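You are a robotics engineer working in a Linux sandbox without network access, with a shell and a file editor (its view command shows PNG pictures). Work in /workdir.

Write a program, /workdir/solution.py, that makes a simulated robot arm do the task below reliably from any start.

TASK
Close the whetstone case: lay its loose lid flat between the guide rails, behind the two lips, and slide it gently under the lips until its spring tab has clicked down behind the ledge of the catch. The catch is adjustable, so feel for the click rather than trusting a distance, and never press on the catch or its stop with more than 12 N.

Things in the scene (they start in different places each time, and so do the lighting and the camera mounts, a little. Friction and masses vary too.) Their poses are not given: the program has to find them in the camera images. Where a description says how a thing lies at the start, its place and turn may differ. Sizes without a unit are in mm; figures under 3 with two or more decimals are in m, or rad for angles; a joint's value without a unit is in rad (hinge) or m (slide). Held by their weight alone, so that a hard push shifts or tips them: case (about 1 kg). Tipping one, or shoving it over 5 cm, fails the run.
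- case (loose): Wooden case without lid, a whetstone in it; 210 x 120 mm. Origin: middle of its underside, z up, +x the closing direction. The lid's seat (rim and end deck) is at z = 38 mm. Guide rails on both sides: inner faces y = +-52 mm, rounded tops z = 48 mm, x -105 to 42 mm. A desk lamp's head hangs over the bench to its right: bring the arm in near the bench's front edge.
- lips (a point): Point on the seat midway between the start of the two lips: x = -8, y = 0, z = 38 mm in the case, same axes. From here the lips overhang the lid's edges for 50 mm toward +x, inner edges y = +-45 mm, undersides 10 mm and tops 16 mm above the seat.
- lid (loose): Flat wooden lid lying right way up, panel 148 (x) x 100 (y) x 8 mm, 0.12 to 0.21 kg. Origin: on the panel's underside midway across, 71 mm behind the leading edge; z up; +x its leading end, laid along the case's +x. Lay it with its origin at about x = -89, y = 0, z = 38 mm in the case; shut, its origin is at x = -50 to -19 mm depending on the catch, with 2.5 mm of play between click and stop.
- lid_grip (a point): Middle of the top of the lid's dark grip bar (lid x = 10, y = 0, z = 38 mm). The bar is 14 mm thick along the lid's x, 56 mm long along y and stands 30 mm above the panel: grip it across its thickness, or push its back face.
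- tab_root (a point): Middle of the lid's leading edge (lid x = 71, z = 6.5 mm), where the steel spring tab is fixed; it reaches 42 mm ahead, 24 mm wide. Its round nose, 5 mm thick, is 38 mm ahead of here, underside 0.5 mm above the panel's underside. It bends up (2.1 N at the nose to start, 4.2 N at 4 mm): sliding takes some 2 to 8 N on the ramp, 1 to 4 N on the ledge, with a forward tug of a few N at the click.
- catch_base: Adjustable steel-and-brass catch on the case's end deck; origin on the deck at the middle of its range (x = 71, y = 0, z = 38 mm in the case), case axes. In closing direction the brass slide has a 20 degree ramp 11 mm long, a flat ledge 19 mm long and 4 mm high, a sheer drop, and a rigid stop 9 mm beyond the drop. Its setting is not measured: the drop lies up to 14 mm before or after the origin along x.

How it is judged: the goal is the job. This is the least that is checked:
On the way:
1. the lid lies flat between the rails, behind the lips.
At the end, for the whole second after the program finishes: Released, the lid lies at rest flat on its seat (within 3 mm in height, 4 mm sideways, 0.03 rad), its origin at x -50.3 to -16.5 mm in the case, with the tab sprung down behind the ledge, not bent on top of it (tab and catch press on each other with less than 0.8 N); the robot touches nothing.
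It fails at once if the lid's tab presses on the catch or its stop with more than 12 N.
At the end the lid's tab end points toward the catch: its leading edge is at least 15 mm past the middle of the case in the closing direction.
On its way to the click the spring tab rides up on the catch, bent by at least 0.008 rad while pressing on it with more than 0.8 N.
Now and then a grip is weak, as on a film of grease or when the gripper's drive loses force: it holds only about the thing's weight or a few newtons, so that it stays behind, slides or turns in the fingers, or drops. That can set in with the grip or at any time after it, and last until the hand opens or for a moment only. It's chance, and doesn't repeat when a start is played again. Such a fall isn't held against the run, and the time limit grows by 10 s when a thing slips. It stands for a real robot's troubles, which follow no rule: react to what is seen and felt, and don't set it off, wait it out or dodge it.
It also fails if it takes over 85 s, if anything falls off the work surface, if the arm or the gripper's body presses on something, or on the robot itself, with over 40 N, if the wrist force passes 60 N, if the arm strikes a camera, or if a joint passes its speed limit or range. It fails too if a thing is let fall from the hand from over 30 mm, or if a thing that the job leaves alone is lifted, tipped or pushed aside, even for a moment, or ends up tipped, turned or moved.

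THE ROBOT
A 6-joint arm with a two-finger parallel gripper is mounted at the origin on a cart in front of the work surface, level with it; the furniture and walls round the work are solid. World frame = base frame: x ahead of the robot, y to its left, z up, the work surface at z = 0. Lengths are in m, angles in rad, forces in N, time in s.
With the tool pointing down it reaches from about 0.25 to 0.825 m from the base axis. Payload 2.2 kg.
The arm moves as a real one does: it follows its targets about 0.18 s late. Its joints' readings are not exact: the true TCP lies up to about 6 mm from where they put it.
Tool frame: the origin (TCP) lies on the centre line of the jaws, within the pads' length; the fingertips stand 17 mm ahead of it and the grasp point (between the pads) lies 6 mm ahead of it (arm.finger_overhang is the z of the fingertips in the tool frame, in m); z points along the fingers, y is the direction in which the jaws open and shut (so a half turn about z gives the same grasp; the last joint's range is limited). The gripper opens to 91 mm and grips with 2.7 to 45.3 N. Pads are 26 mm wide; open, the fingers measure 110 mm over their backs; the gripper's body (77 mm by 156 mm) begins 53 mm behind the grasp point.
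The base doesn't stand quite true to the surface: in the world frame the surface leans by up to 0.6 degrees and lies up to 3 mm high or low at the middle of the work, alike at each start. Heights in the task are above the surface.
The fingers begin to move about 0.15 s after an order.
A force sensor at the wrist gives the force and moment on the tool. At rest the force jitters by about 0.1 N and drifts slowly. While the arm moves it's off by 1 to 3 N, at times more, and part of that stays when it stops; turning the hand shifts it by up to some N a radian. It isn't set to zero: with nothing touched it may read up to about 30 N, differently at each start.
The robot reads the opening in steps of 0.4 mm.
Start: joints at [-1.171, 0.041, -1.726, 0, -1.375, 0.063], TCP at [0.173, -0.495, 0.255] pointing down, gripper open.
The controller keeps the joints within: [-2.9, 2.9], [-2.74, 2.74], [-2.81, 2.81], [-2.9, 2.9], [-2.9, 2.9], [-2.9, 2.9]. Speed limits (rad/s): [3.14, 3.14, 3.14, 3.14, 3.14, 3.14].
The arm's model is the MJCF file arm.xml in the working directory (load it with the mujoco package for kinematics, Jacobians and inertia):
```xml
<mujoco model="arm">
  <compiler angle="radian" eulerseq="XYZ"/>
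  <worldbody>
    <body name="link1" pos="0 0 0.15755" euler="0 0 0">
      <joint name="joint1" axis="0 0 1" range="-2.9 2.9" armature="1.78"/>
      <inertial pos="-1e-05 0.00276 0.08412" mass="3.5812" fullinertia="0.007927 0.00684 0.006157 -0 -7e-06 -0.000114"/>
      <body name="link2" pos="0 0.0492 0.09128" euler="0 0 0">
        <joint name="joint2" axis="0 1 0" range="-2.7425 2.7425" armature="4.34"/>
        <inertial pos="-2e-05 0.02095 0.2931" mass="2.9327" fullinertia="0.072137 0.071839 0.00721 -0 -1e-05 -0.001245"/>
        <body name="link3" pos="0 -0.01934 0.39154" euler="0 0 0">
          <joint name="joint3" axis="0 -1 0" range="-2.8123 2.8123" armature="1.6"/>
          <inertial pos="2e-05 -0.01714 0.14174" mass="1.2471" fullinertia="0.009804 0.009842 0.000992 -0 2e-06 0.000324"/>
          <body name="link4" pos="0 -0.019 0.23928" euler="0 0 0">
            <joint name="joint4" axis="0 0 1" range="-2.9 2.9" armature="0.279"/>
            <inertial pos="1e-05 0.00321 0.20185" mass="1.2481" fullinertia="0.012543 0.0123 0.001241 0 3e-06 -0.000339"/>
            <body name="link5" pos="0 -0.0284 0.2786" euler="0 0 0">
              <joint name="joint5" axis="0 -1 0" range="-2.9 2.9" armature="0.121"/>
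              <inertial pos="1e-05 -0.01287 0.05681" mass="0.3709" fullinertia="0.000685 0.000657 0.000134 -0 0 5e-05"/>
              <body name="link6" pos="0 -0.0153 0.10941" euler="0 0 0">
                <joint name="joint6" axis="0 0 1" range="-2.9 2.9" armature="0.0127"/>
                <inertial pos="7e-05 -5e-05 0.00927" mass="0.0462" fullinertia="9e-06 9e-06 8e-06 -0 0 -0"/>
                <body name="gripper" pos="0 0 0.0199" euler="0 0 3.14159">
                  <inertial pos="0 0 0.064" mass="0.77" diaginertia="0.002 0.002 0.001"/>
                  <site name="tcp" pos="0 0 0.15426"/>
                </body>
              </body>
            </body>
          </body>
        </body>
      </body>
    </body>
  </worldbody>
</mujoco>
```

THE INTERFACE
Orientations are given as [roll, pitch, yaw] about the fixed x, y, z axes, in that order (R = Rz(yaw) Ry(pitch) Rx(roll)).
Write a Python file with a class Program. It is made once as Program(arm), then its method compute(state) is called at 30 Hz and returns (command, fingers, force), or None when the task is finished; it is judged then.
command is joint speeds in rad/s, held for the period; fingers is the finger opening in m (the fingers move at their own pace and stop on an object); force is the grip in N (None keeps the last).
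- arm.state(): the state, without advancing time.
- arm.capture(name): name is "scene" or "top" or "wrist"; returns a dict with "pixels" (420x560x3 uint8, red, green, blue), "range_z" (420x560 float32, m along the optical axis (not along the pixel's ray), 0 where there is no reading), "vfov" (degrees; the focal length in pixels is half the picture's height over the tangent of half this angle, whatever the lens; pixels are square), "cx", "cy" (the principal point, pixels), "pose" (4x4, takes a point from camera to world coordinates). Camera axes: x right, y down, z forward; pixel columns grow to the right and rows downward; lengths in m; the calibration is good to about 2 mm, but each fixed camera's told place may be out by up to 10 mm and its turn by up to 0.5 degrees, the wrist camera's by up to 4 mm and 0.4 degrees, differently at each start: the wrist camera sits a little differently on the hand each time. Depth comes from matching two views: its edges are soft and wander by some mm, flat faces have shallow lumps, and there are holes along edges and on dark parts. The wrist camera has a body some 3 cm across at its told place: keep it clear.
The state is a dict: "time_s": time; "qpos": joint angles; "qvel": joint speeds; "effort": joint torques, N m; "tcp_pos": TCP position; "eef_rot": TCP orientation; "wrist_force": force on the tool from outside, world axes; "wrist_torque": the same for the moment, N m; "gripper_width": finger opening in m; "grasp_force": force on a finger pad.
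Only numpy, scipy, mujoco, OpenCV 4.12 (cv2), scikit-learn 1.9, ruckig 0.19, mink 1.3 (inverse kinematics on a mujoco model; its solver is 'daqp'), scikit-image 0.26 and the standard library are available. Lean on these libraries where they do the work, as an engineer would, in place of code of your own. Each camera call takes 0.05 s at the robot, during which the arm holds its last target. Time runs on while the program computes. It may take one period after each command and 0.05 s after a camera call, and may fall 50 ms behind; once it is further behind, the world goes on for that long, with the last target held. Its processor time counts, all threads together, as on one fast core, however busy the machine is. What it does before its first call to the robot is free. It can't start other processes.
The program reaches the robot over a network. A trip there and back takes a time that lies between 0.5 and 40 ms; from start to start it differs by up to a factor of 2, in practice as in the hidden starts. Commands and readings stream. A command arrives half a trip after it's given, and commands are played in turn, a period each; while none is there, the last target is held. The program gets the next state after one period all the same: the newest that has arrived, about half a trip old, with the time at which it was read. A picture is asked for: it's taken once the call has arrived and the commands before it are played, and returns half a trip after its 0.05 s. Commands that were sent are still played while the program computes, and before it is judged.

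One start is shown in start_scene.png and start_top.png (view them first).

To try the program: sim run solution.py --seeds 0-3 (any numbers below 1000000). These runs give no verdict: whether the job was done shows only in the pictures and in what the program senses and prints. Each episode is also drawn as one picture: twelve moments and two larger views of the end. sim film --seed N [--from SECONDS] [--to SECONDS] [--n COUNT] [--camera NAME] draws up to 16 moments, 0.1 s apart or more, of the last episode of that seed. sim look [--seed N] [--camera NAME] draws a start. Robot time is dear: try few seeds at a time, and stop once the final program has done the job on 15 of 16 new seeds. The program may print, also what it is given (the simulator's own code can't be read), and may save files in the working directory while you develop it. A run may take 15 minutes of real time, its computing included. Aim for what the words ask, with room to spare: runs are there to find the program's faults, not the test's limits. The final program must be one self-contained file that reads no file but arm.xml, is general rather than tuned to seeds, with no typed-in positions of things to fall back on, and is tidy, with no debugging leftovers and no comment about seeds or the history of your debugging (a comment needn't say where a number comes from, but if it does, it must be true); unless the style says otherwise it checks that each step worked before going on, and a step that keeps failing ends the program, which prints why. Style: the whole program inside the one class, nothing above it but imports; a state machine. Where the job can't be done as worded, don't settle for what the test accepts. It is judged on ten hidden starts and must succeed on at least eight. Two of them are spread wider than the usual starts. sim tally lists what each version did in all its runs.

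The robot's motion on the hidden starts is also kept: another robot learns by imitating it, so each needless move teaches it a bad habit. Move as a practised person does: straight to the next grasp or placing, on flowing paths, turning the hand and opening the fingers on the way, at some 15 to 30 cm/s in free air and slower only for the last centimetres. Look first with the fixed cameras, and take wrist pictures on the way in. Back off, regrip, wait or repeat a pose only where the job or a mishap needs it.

View /workdir/start_scene.png

View /workdir/start_top.png

```bash
cd /workdir; ls -la; cat arm.xml; sim --help; nproc; python -V
```

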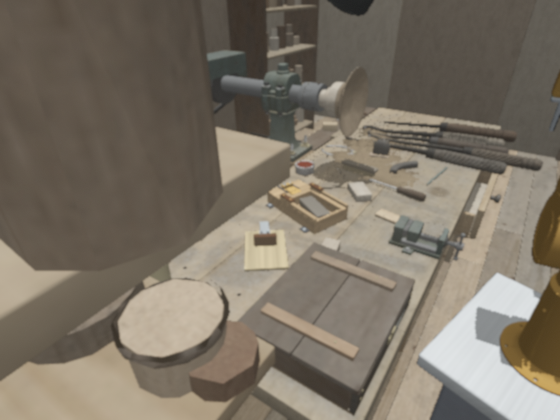

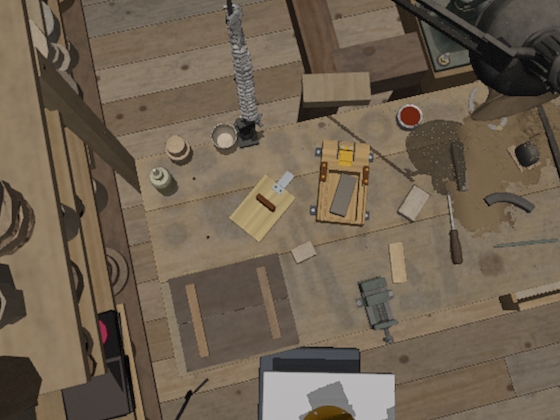

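```text
total 604
drwxr-xr-x  3 agent agent   4096 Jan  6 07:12 .
drwxr-xr-x 23 root  root    4096 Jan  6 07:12 ..
-rw-r--r--  1 agent agent   2060 Jan  1  1970 arm.xml
drwxr-xr-x  2 agent agent   4096 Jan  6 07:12 pics
-rw-r--r--  1 agent agent 251725 Jan  1  1970 start_scene.png
-rw-r--r--  1 agent agent 345666 Jan  1  1970 start_top.png
<mujoco model="arm">
  <compiler angle="radian" eulerseq="XYZ"/>
  <worldbody>
    <body name="link1" pos="0 0 0.15755" euler="0 0 0">
      <joint name="joint1" axis="0 0 1" range="-2.9 2.9" armature="1.78"/>
      <inertial pos="-1e-05 0.00276 0.08412" mass="3.5812" fullinertia="0.007927 0.00684 0.006157 -0 -7e-06 -0.000114"/>
      <body name="link2" pos="0 0.0492 0.09128" euler="0 0 0">
        <joint name="joint2" axis="0 1 0" range="-2.7425 2.7425" armature="4.34"/>
        <inertial pos="-2e-05 0.02095 0.2931" mass="2.9327" fullinertia="0.072137 0.071839 0.00721 -0 -1e-05 -0.001245"/>
        <body name="link3" pos="0 -0.01934 0.39154" euler="0 0 0">
          <joint name="joint3" axis="0 -1 0" range="-2.8123 2.8123" armature="1.6"/>
          <inertial pos="2e-05 -0.01714 0.14174" mass="1.2471" fullinertia="0.009804 0.009842 0.000992 -0 2e-06 0.000324"/>
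          <body name="link4" pos="0 -0.019 0.23928" euler="0 0 0">
            <joint name="joint4" axis="0 0 1" range="-2.9 2.9" armature="0.279"/>
            <inertial pos="1e-05 0.00321 0.20185" mass="1.2481" fullinertia="0.012543 0.0123 0.001241 0 3e-06 -0.000339"/>
            <body name="link5" pos="0 -0.0284 0.2786" euler="0 0 0">
              <joint name="joint5" axis="0 -1 0" range="-2.9 2.9" armature="0.121"/>
              <inertial pos="1e-05 -0.01287 0.05681" mass="0.3709" fullinertia="0.000685 0.000657 0.000134 -0 0 5e-05"/>
              <body name="link6" pos="0 -0.0153 0.10941" euler="0 0 0">
                <joint name="joint6" axis="0 0 1" range="-2.9 2.9" armature="0.0127"/>
                <inertial pos="7e-05 -5e-05 0.00927" mass="0.0462" fullinertia="9e-06 9e-06 8e-06 -0 0 -0"/>
                <body name="gripper" pos="0 0 0.0199" euler="0 0 3.14159">
                  <inertial pos="0 0 0.064" mass="0.77" diaginertia="0.002 0.002 0.001"/>
                  <site name="tcp" pos="0 0 0.15426"/>
                </body>
              </body>
            </body>
          </body>
        </body>
      </body>
    </body>
  </worldbody>
</mujoco>usage: sim [-h] {run,look,film,tally} ...

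positional arguments:
  {run,look,film,tally}

options:
  -h, --help            show this help message and exit
4
Python 3.13.15
```

```bash
cd /workdir; for c in run look film tally; do sim $c --help; done; ls pics; sim look --seed 1; sim look --seed 2 --camera wrist; ls pics
```

```text
usage: sim run [-h] [--seeds SEEDS] [--film] program

positional arguments:
  program

options:
  -h, --help     show this help message and exit
  --seeds SEEDS
  --film
usage: sim look [-h] [--seed SEED] [--camera CAMERA]

options:
  -h, --help       show this help message and exit
  --seed SEED
  --camera CAMERA
usage: sim film [-h] [--seed SEED] [--from START] [--to STOP] [--n N]
                [--camera CAMERA]

options:
  -h, --help       show this help message and exit
  --seed SEED
  --from START
  --to STOP
  --n N
  --camera CAMERA
usage: sim tally [-h] [program]

positional arguments:
  program

options:
  -h, --help  show this help message and exit
picture: /workdir/pics/look_1.png
picture: /workdir/pics/look_2.png
look_1.png
look_2.png
```

View /workdir/pics/look_1.png

View /workdir/pics/look_2.png

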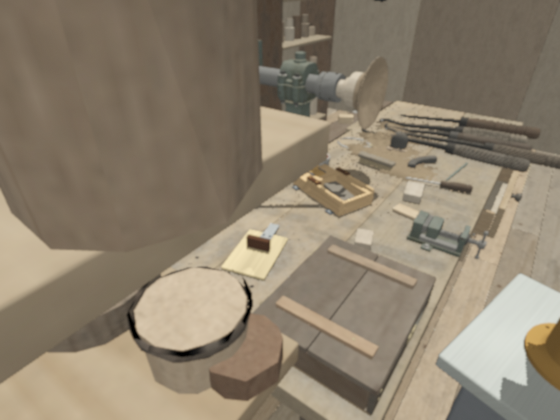

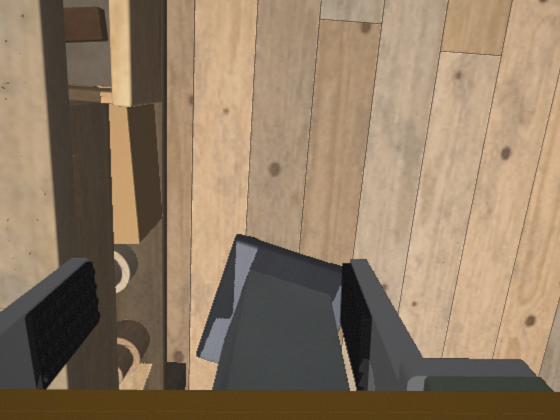

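```bash
cd /workdir; mkdir -p data; cat > grab.py <<'E'
import numpy as np, pickle, os, time
class Program:
    def __init__(s, arm): s.arm=arm
    def compute(s, st):
        d={n:s.arm.capture(n) for n in ("top","scene","wrist")}
        d['state']=st
        n=len(os.listdir('data'))
        pickle.dump(d,open(f'data/g{time.time():.2f}.pkl','wb'))
        print(st, s.arm.finger_overhang, [a for a in dir(s.arm) if a[0]!='_'])
        for k in ("top","scene","wrist"): print(k,d[k]['vfov'],d[k]['cx'],d[k]['cy'],d[k]['pose'].round(3))
        return None
E
time sim run grab.py --seeds 0-7 | head -120; ls data pics
```

```text
seed 0: ran (1.56 s)
  peaks (forces smoothed over 0.04 s; joint_speed as a share of its limit): {'wrist_N': 0.02, 'joint_speed': 0.0}
  printed:
    {'time_s': 0.0, 'qpos': array([-1.17140890e+00,  4.16295864e-02, -1.72705049e+00,  1.29215989e-04,
           -1.37458874e+00,  6.25928287e-02]), 'qvel': array([ 8.79821903e-04, -3.65903666e-04, -1.96637791e-03, -5.14622193e-04,
           -1.13126656e-03, -3.65147706e-05]), 'effort': array([ 7.74565020e-02, -1.38231312e+01,  1.72133273e+01, -4.45426458e-01,
           -3.22897356e-02,  2.16020149e-03]), 'tcp_pos': array([ 0.17337851, -0.49514097,  0.25464311]), 'eef_rot': array([-3.14157105e+00,  1.68080947e-03, -1.23402701e+00]), 'wrist_force': array([  4.95739418,   9.62875997, -16.13459285]), 'wrist_torque': array([ 0.31569836, -0.01518336,  0.08871713]), 'grasp_force': 0.0, 'gripper_width': 0.0915} 0.017 ['Unreachable', 'capture', 'finger_overhang', 'state']
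    top 41.4918472208827 280.0249318659114 201.978108553755 [[-0.007 -0.98   0.2    0.315]
     [-1.     0.006 -0.005  0.156]
     [ 0.004 -0.2   -0.98   1.397]
     [ 0.     0.     0.     1.   ]]
    scene 60.09482086534081 275.81969193314643 212.74902480046222 [[-0.664 -0.401  0.631  0.012]
     [-0.747  0.378 -0.547  0.584]
     [-0.019 -0.834 -0.551  0.522]
     [ 0.     0.     0.     1.   ]]
    wrist 51.070915270988046 280.6634547370753 207.34608814718305 [[-0.944 -0.318 -0.087  0.175]
     [-0.33   0.91   0.25  -0.57 ]
     [-0.     0.265 -0.964  0.388]
     [ 0.     0.     0.     1.   ]]
seed 1: ran (1.52 s)
  peaks (forces smoothed over 0.04 s; joint_speed as a share of its limit): {'wrist_N': 0.02, 'joint_speed': 0.0}
  printed:
    {'time_s': 0.0, 'qpos': array([-1.17140559e+00,  4.16326252e-02, -1.72705512e+00,  1.25915485e-04,
           -1.37458780e+00,  6.26015991e-02]), 'qvel': array([-1.57590873e-04,  3.65399989e-04, -1.74511565e-03,  4.73047281e-05,
            1.75552937e-03,  1.27246191e-03]), 'effort': array([ 7.85743370e-02, -1.38298908e+01,  1.72158786e+01, -4.44660932e-01,
           -2.65934975e-02,  4.89859136e-03]), 'tcp_pos': array([ 0.17337873, -0.4951394 ,  0.25463931]), 'eef_rot': array([-3.14157472e+00,  1.68732019e-03, -1.23403182e+00]), 'wrist_force': array([ 1.46168842, -9.10761695, -4.15858678]), 'wrist_torque': array([ 0.02842505, -0.0001381 ,  0.02125573]), 'grasp_force': 0.0, 'gripper_width': 0.0915} 0.017 ['Unreachable', 'capture', 'finger_overhang', 'state']
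    top 41.4918472208827 280.0249318659114 201.978108553755 [[-0.019 -0.984  0.177  0.31 ]
     [-1.     0.018 -0.007  0.146]
     [ 0.003 -0.177 -0.984  1.39 ]
     [ 0.     0.     0.     1.   ]]
    scene 60.09482086534081 275.81969193314643 212.74902480046222 [[-0.625 -0.428  0.653  0.03 ]
     [-0.78   0.345 -0.522  0.604]
     [-0.002 -0.836 -0.549  0.521]
     [ 0.     0.     0.     1.   ]]
    wrist 51.070915270988046 280.6634547370753 207.34608814718305 [[-0.944 -0.318 -0.087  0.175]
     [-0.33   0.91   0.25  -0.57 ]
     [-0.     0.265 -0.964  0.388]
     [ 0.     0.     0.     1.   ]]
seed 2: ran (1.53 s)
  peaks (forces smoothed over 0.04 s; joint_speed as a share of its limit): {'wrist_N': 0.02, 'joint_speed': 0.0}
  printed:
    {'time_s': 0.0, 'qpos': array([-1.17140113e+00,  4.16327387e-02, -1.72705299e+00,  1.28906783e-04,
           -1.37459141e+00,  6.26042593e-02]), 'qvel': array([-0.00034467, -0.00057124,  0.00048994,  0.00065101,  0.00102862,
           -0.00113961]), 'effort': array([ 7.74750201e-02, -1.38344346e+01,  1.72131258e+01, -4.45529220e-01,
           -3.18219980e-02, -3.61488860e-03]), 'tcp_pos': array([ 0.17338162, -0.49513809,  0.25464021]), 'eef_rot': array([-3.1415719e+00,  1.6890891e-03, -1.2340306e+00]), 'wrist_force': array([ -0.36975172,  -3.52956913, -13.82717399]), 'wrist_torque': array([ 0.07774505, -0.20798893,  0.05209219]), 'grasp_force': 0.0, 'gripper_width': 0.0915} 0.017 ['Unreachable', 'capture', 'finger_overhang', 'state']
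    top 41.4918472208827 280.0249318659114 201.978108553755 [[-3.000e-02 -9.800e-01  1.970e-01  2.990e-01]
     [-1.000e+00  3.000e-02  1.000e-03  1.370e-01]
     [-6.000e-03 -1.970e-01 -9.800e-01  1.423e+00]
     [ 0.000e+00  0.000e+00  0.000e+00  1.000e+00]]
    scene 60.09482086534081 275.81969193314643 212.74902480046222 [[-0.637 -0.43   0.639  0.006]
     [-0.771  0.352 -0.531  0.587]
     [ 0.004 -0.831 -0.556  0.527]
     [ 0.     0.     0.     1.   ]]
    wrist 51.070915270988046 280.6634547370753 207.34608814718305 [[-0.944 -0.318 -0.087  0.175]
     [-0.33   0.91   0.25  -0.57 ]
     [-0.     0.265 -0.964  0.388]
     [ 0.     0.     0.     1.   ]]
seed 3: ran (1.53 s)
  peaks (forces smoothed over 0.04 s; joint_speed as a share of its limit): {'wrist_N': 0.02, 'joint_speed': 0.0}
  printed:
    {'time_s': 0.0, 'qpos': array([-1.17140434e+00,  4.16321420e-02, -1.72705630e+00,  1.28529967e-04,
           -1.37458334e+00,  6.25998520e-02]), 'qvel': array([-0.00059173,  0.0008505 , -0.00029988,  0.00094964, -0.00017675,
           -0.00078731]), 'effort': array([ 7.31606322e-02, -1.38420687e+01,  1.72119645e+01, -4.39746052e-01,
           -2.93895077e-02, -6.40944857e-04]), 'tcp_pos': array([ 0.17338032, -0.49513962,  0.25463886]), 'eef_rot': array([-3.14157192e+00,  1.68372135e-03, -1.23402934e+00]), 'wrist_force': array([ 4.52301077, -0.0566514 ,  0.34726174]), 'wrist_torque': array([-0.00934573, -0.05758246,  0.0409353 ]), 'grasp_force': 0.0, 'gripper_width': 0.0915} 0.017 ['Unreachable', 'capture', 'finger_overhang', 'state']
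    top 41.4918472208827 280.0249318659114 201.978108553755 [[-0.012 -0.983  0.183  0.314]
     [-1.     0.012 -0.003  0.137]
     [ 0.    -0.183 -0.983  1.417]
     [ 0.     0.     0.     1.   ]]
    scene 60.09482086534081 275.81969193314643 212.74902480046222 [[-0.617 -0.445  0.649  0.017]
     [-0.786  0.322 -0.527  0.6  ]
     [ 0.026 -0.835 -0.549  0.531]
     [ 0.     0.     0.     1.   ]]
    wrist 51.070915270988046 280.6634547370753 207.34608814718305 [[-0.944 -0.318 -0.087  0.175]
     [-0.33   0.91   0.25  -0.57 ]
     [-0.     0.265 -0.964  0.388]
     [ 0.     0.     0.     1.   ]]
seed 4: ran (1.53 s)
  peaks (forces smoothed over 0.04 s; joint_speed as a share of its limit): {'wrist_N': 0.02, 'joint_speed': 0.0}
  printed:
    {'time_s': 0.0, 'qpos': array([-1.17140481e+00,  4.16327648e-02, -1.72705392e+00,  1.31188689e-04,
           -1.37458711e+00,  6.25996259e-02]), 'qvel': array([-3.43172101e-05,  4.56190103e-04, -8.90761474e-04, -5.59893576e-04,
           -5.72795343e-04,  3.20337864e-04]), 'effort': array([ 7.65760435e-02, -1.38384342e+01,  1.72119414e+01, -4.43485026e-01,
           -3.64319918e-02, -2.72253553e-03]), 'tcp_pos': array([ 0.17338071, -0.49513926,  0.25463962]), 'eef_rot': array([-3.14156945e+00,  1.68589882e-03, -1.23403010e+00]), 'wrist_force': array([-11.21313303,  -0.90285296,  -3.41191742]), 'wrist_torque': array([-0.05016091,  0.30610018,  0.09575061]), 'grasp_force': 0.0, 'gripper_width': 0.0915} 0.017 ['Unreachable', 'capture', 'finger_overhang', 'state']
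    top 41.4918472208827 280.0249318659114 201.978108553755 [[-0.074 -0.977  0.201  0.313]
     [-0.997  0.073 -0.012  0.144]
     [-0.003 -0.202 -0.979  1.384]
     [ 0.     0.     0.     1.   ]]
    scene 60.09482086534081 275.81969193314643 212.74902480046222 [[-0.641 -0.439  0.629  0.023]
     [-0.767  0.353 -0.535  0.609]
     [ 0.013 -0.826 -0.563  0.546]
     [ 0.     0.     0.     1.   ]]
    wrist 51.070915270988046 280.6634547370753 207.34608814718305 [[-0.944 -0.318 -0.087  0.175]
     [-0.33   0.91   0.25  -0.57 ]
     [-0.     0.265 -0.964  0.388]
     [ 0.     0.     0.     1.   ]]
seed 5: ran (1.55 s)
  peaks (forces smoothed over 0.04 s; joint_speed as a share of its limit): {'wrist_N': 0.02, 'joint_speed': 0.0}
  printed:
    {'time_s': 0.0, 'qpos': array([-1.17140409e+00,  4.16292489e-02, -1.72705479e+00,  1.23473449e-04,
           -1.37458648e+00,  6.25954596e-02]), 'qvel': array([ 5.37286378e-04,  1.68420809e-03, -1.19543488e-03, -1.22922516e-03,
            5.81971223e-04, -6.01021122e-05]), 'effort': array([ 7.70859265e-02, -1.38478818e+01,  1.72067783e+01, -4.41109138e-01,
           -3.78155111e-02,  2.49815796e-03]), 'tcp_pos': array([ 0.17337904, -0.49513987,  0.25464136]), 'eef_rot': array([-3.14157678e+00,  1.68214819e-03, -1.23402371e+00]), 'wrist_force': array([  2.2452431 , -11.34058067,  -2.20229189]), 'wrist_torque': array([-0.77564298, -0.08777752, -0.34637799]), 'grasp_force': 0.0, 'gripper_width': 0.0915} 0.017 ['Unreachable', 'capture', 'finger_overhang', 'state']
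    top 41.4918472208827 280.0249318659114 201.978108553755 [[-0.039 -0.978  0.207  0.288]
     [-0.999  0.038 -0.008  0.144]
     [-0.    -0.207 -0.978  1.416]
     [ 0.     0.     0.     1.   ]]
    scene 60.09482086534081 275.81969193314643 212.74902480046222 [[-0.628 -0.4    0.667  0.021]
     [-0.778  0.327 -0.537  0.614]
     [-0.003 -0.856 -0.517  0.521]
     [ 0.     0.     0.     1.   ]]
    wrist 51.070915270988046 280.6634547370753 207.34608814718305 [[-0.944 -0.318 -0.087  0.175]
     [-0.33   0.91   0.25  -0.57 ]
     [-0.     0.265 -0.964  0.388]
     [ 0.     0.     0.     1.   ]]
seed 6: ran (1.54 s)
  peaks (forces smoothed over 0.04 s; joint_speed as a share of its limit): {'wrist_N': 0.02, 'joint_speed': 0.0}
  printed:
    {'time_s': 0.0, 'qpos': array([-1.17140920e+00,  4.16287043e-02, -1.72705490e+00,  1.27107465e-04,
           -1.37459251e+00,  6.26036869e-02]), 'qvel': array([-0.00068135,  0.00139436, -0.00035354, -0.00067835, -0.000361  ,
            0.00043226]), 'effort': array([ 7.49731278e-02, -1.38389782e+01,  1.72127848e+01, -4.38654338e-01,
data:
g1799219573.12.pkl
g1799219573.15.pkl
g1799219573.43.pkl
g1799219573.69.pkl
g1799219577.36.pkl
g1799219577.44.pkl
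g1799219577.62.pkl
g1799219577.87.pkl

pics:
look_1.png
look_2.png

real	0m8.054s
user	0m0.015s
sys	0m0.009s
```

```bash
cd /workdir; cat > viz.py <<'E'
import numpy as np, pickle, glob, cv2
def cloud(c):
    z=c['range_z'];h,w=z.shape;f=h/2/np.tan(np.radians(c['vfov'])/2)
    u,v=np.meshgrid(np.arange(w),np.arange(h))
    P=np.stack([(u-c['cx'])/f*z,(v-c['cy'])/f*z,z],-1)
    return P@c['pose'][:3,:3].T+c['pose'][:3,3], z>0
if __name__=='__main__':
    ims=[];hs=[]
    for f in sorted(glob.glob('data/g*.pkl')):
        d=pickle.load(open(f,'rb'));c=d['top'];P,ok=cloud(c)
        im=c['pixels'][110:290,200:420,::-1]
        h=cv2.applyColorMap((np.clip((P[...,2]+.01)/.08,0,1)*255).astype('u1'),cv2.COLORMAP_TURBO);h[~ok]=0
        ims.append(cv2.resize(im,None,fx=2,fy=2,interpolation=cv2.INTER_CUBIC));hs.append(cv2.resize(h[110:290,200:420],None,fx=2,fy=2,interpolation=0))
    cv2.imwrite('pics/a.png',np.vstack([np.hstack(ims[:4]),np.hstack(hs[:4]),np.hstack(ims[4:8]),np.hstack(hs[4:8])]))
    # height map
    H=np.full((900,800),-1.)
    for f in sorted(glob.glob('data/g*.pkl'))[:1]:
        d=pickle.load(open(f,'rb'))
        out=[]
        for n in('top','scene'):
            P,ok=cloud(d[n]);P=P[ok];P=P[np.argsort(P[:,2])]
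            im=np.zeros((700,900,3),'u1')
            col=cv2.applyColorMap((np.clip((P[:,2]+.05)/.6,0,1)*255).astype('u1')[:,None],cv2.COLORMAP_TURBO)[:,0]
            r=((1.2-P[:,0])*500).astype(int);cc=((0.9-P[:,1])*500).astype(int)
            m=(r>=0)&(r<699)&(cc>=0)&(cc<899)
            for a in(0,1):
                for b in (0,1): im[r[m]+a,cc[m]+b]=col[m]
            for x in np.arange(0,1.2,.2): cv2.line(im,(0,int((1.2-x)*500)),(900,int((1.2-x)*500)),(255,255,255),1);cv2.putText(im,f'{x:.1f}',(0,int((1.2-x)*500)),0,.5,(255,255,255))
            for y in np.arange(-.8,.9,.2): cv2.line(im,(int((.9-y)*500),0),(int((.9-y)*500),700),(255,255,255),1);cv2.putText(im,f'{y:.1f}',(int((.9-y)*500),15),0,.5,(255,255,255))
            out.append(im)
        cv2.imwrite('pics/b.png',np.hstack(out))
E
python viz.py
```

View /workdir/pics/a.png

View /workdir/pics/b.png

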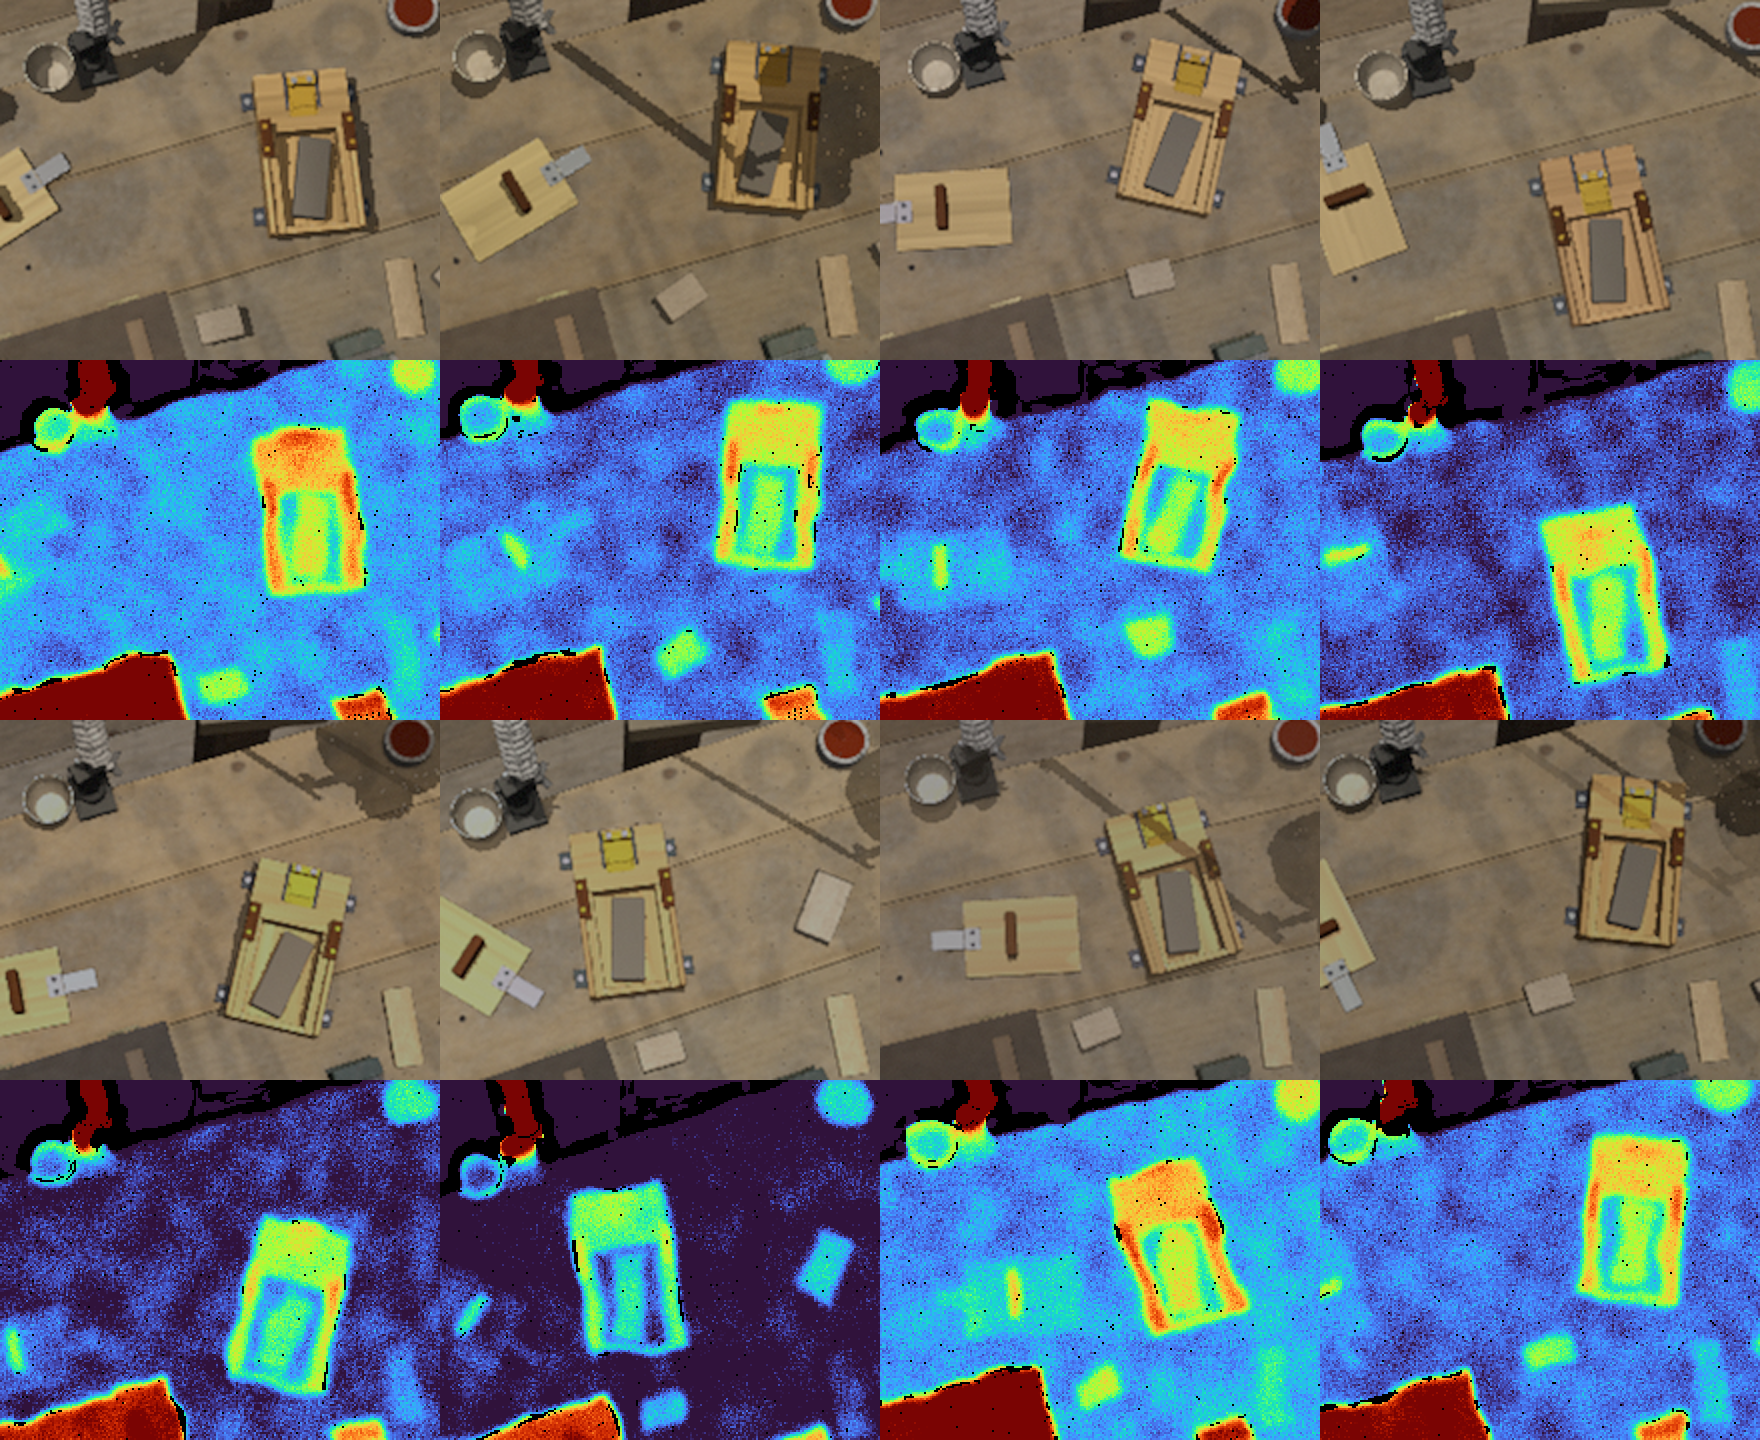

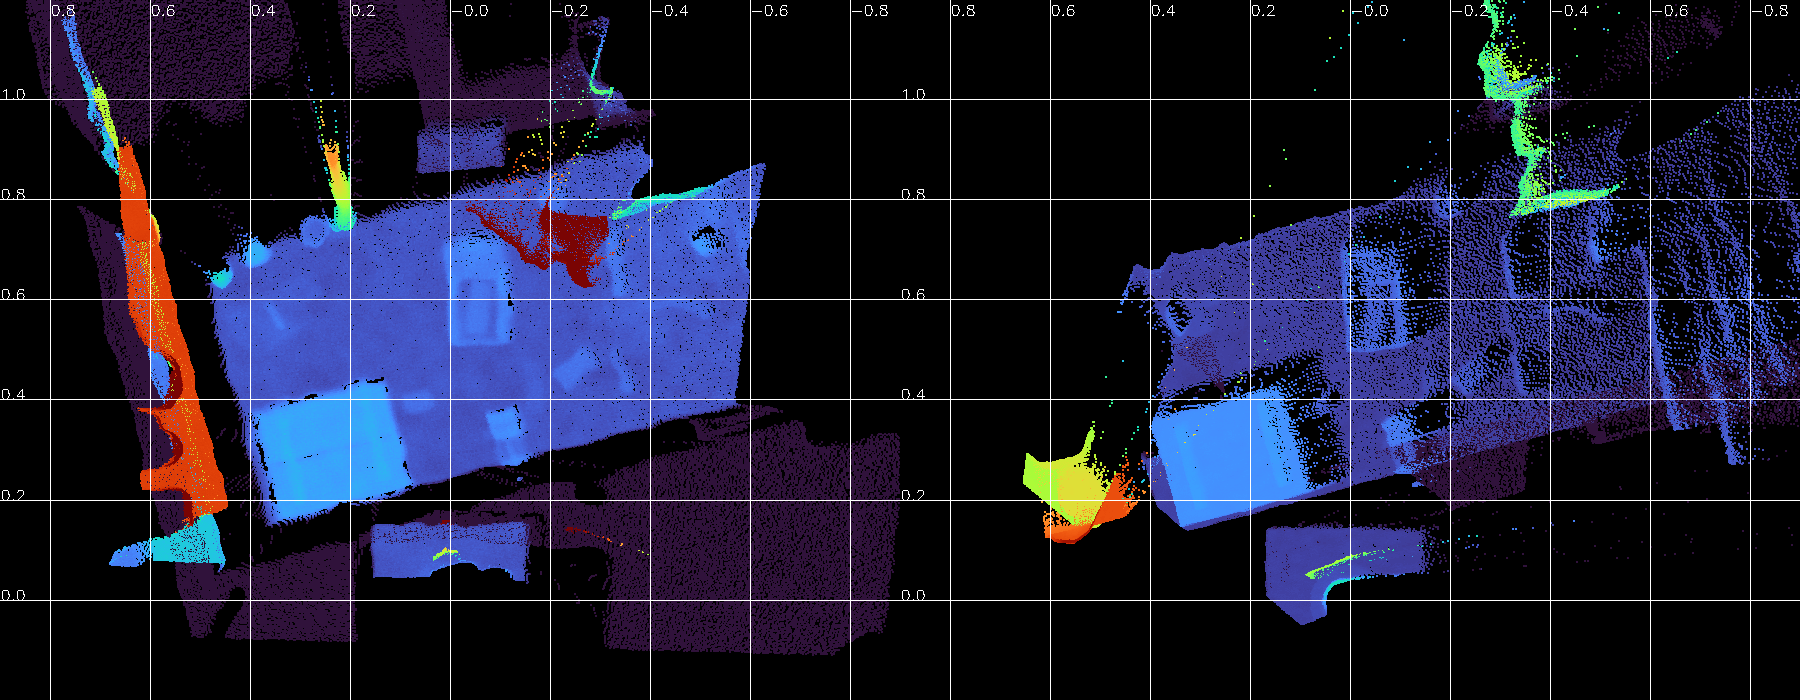

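```bash
cd /workdir; cat > t1.py <<'E'
import numpy as np, pickle, glob, cv2
from viz import cloud
ims=[]
for f in sorted(glob.glob('data/g*.pkl')):
    d=pickle.load(open(f,'rb'));c=d['top'];P,ok=cloud(c)
    m=ok&(P[...,2]>.3)&(P[...,0]>.55)&(P[...,1]<.1)
    Q=P[m];print('lamp',np.percentile(Q,[2,50,98],axis=0).round(2).tolist())
    m=ok&(P[...,0]>.25)&(P[...,0]<.36)&(P[...,1]>.15)&(P[...,1]<.35)
    print('box',np.percentile(P[m][:,2],[50,98]))
    im=c['pixels'][110:290,160:420].astype('f4')+1
    s=im.sum(-1)
    a=np.log(im[...,1]/im[...,2]);b=np.log(im[...,0]/im[...,1]);L=np.log(s)
    n=lambda x,lo,hi:cv2.cvtColor((np.clip((x-lo)/(hi-lo),0,1)*255).astype('u1'),8)
    ims.append(np.hstack([im[...,::-1].astype('u1'),n(a,-.1,.7),n(b,-.1,.7),n(L,4.5,6.5)]))
cv2.imwrite('pics/a.png',cv2.resize(np.vstack(ims),None,fx=1.3,fy=1.3))
E
python t1.py
```

View /workdir/pics/a.png

```text
lamp [[0.63, -0.3, 0.5], [0.71, -0.23, 0.63], [0.79, -0.07, 0.68]]
box [0.07932725 0.09159042]
lamp [[0.63, -0.28, 0.5], [0.7, -0.22, 0.61], [0.77, -0.07, 0.67]]
box [0.07438885 0.08672802]
lamp [[0.63, -0.3, 0.51], [0.7, -0.24, 0.62], [0.79, -0.07, 0.68]]
box [0.07428418 0.0868118 ]
lamp [[0.66, -0.28, 0.48], [0.72, -0.22, 0.61], [0.82, -0.06, 0.67]]
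box [0.07183258 0.08311259]
lamp [[0.64, -0.31, 0.5], [0.71, -0.24, 0.61], [0.79, -0.07, 0.67]]
box [0.06614027 0.07909503]
lamp [[0.64, -0.31, 0.5], [0.7, -0.24, 0.61], [0.78, -0.08, 0.66]]
box [0.06110401 0.07164596]
lamp [[0.64, -0.3, 0.51], [0.71, -0.23, 0.63], [0.79, -0.07, 0.68]]
box [0.07846577 0.08995838]
lamp [[0.64, -0.29, 0.51], [0.7, -0.23, 0.62], [0.78, -0.09, 0.67]]
box [0.0723036  0.08377373]
```

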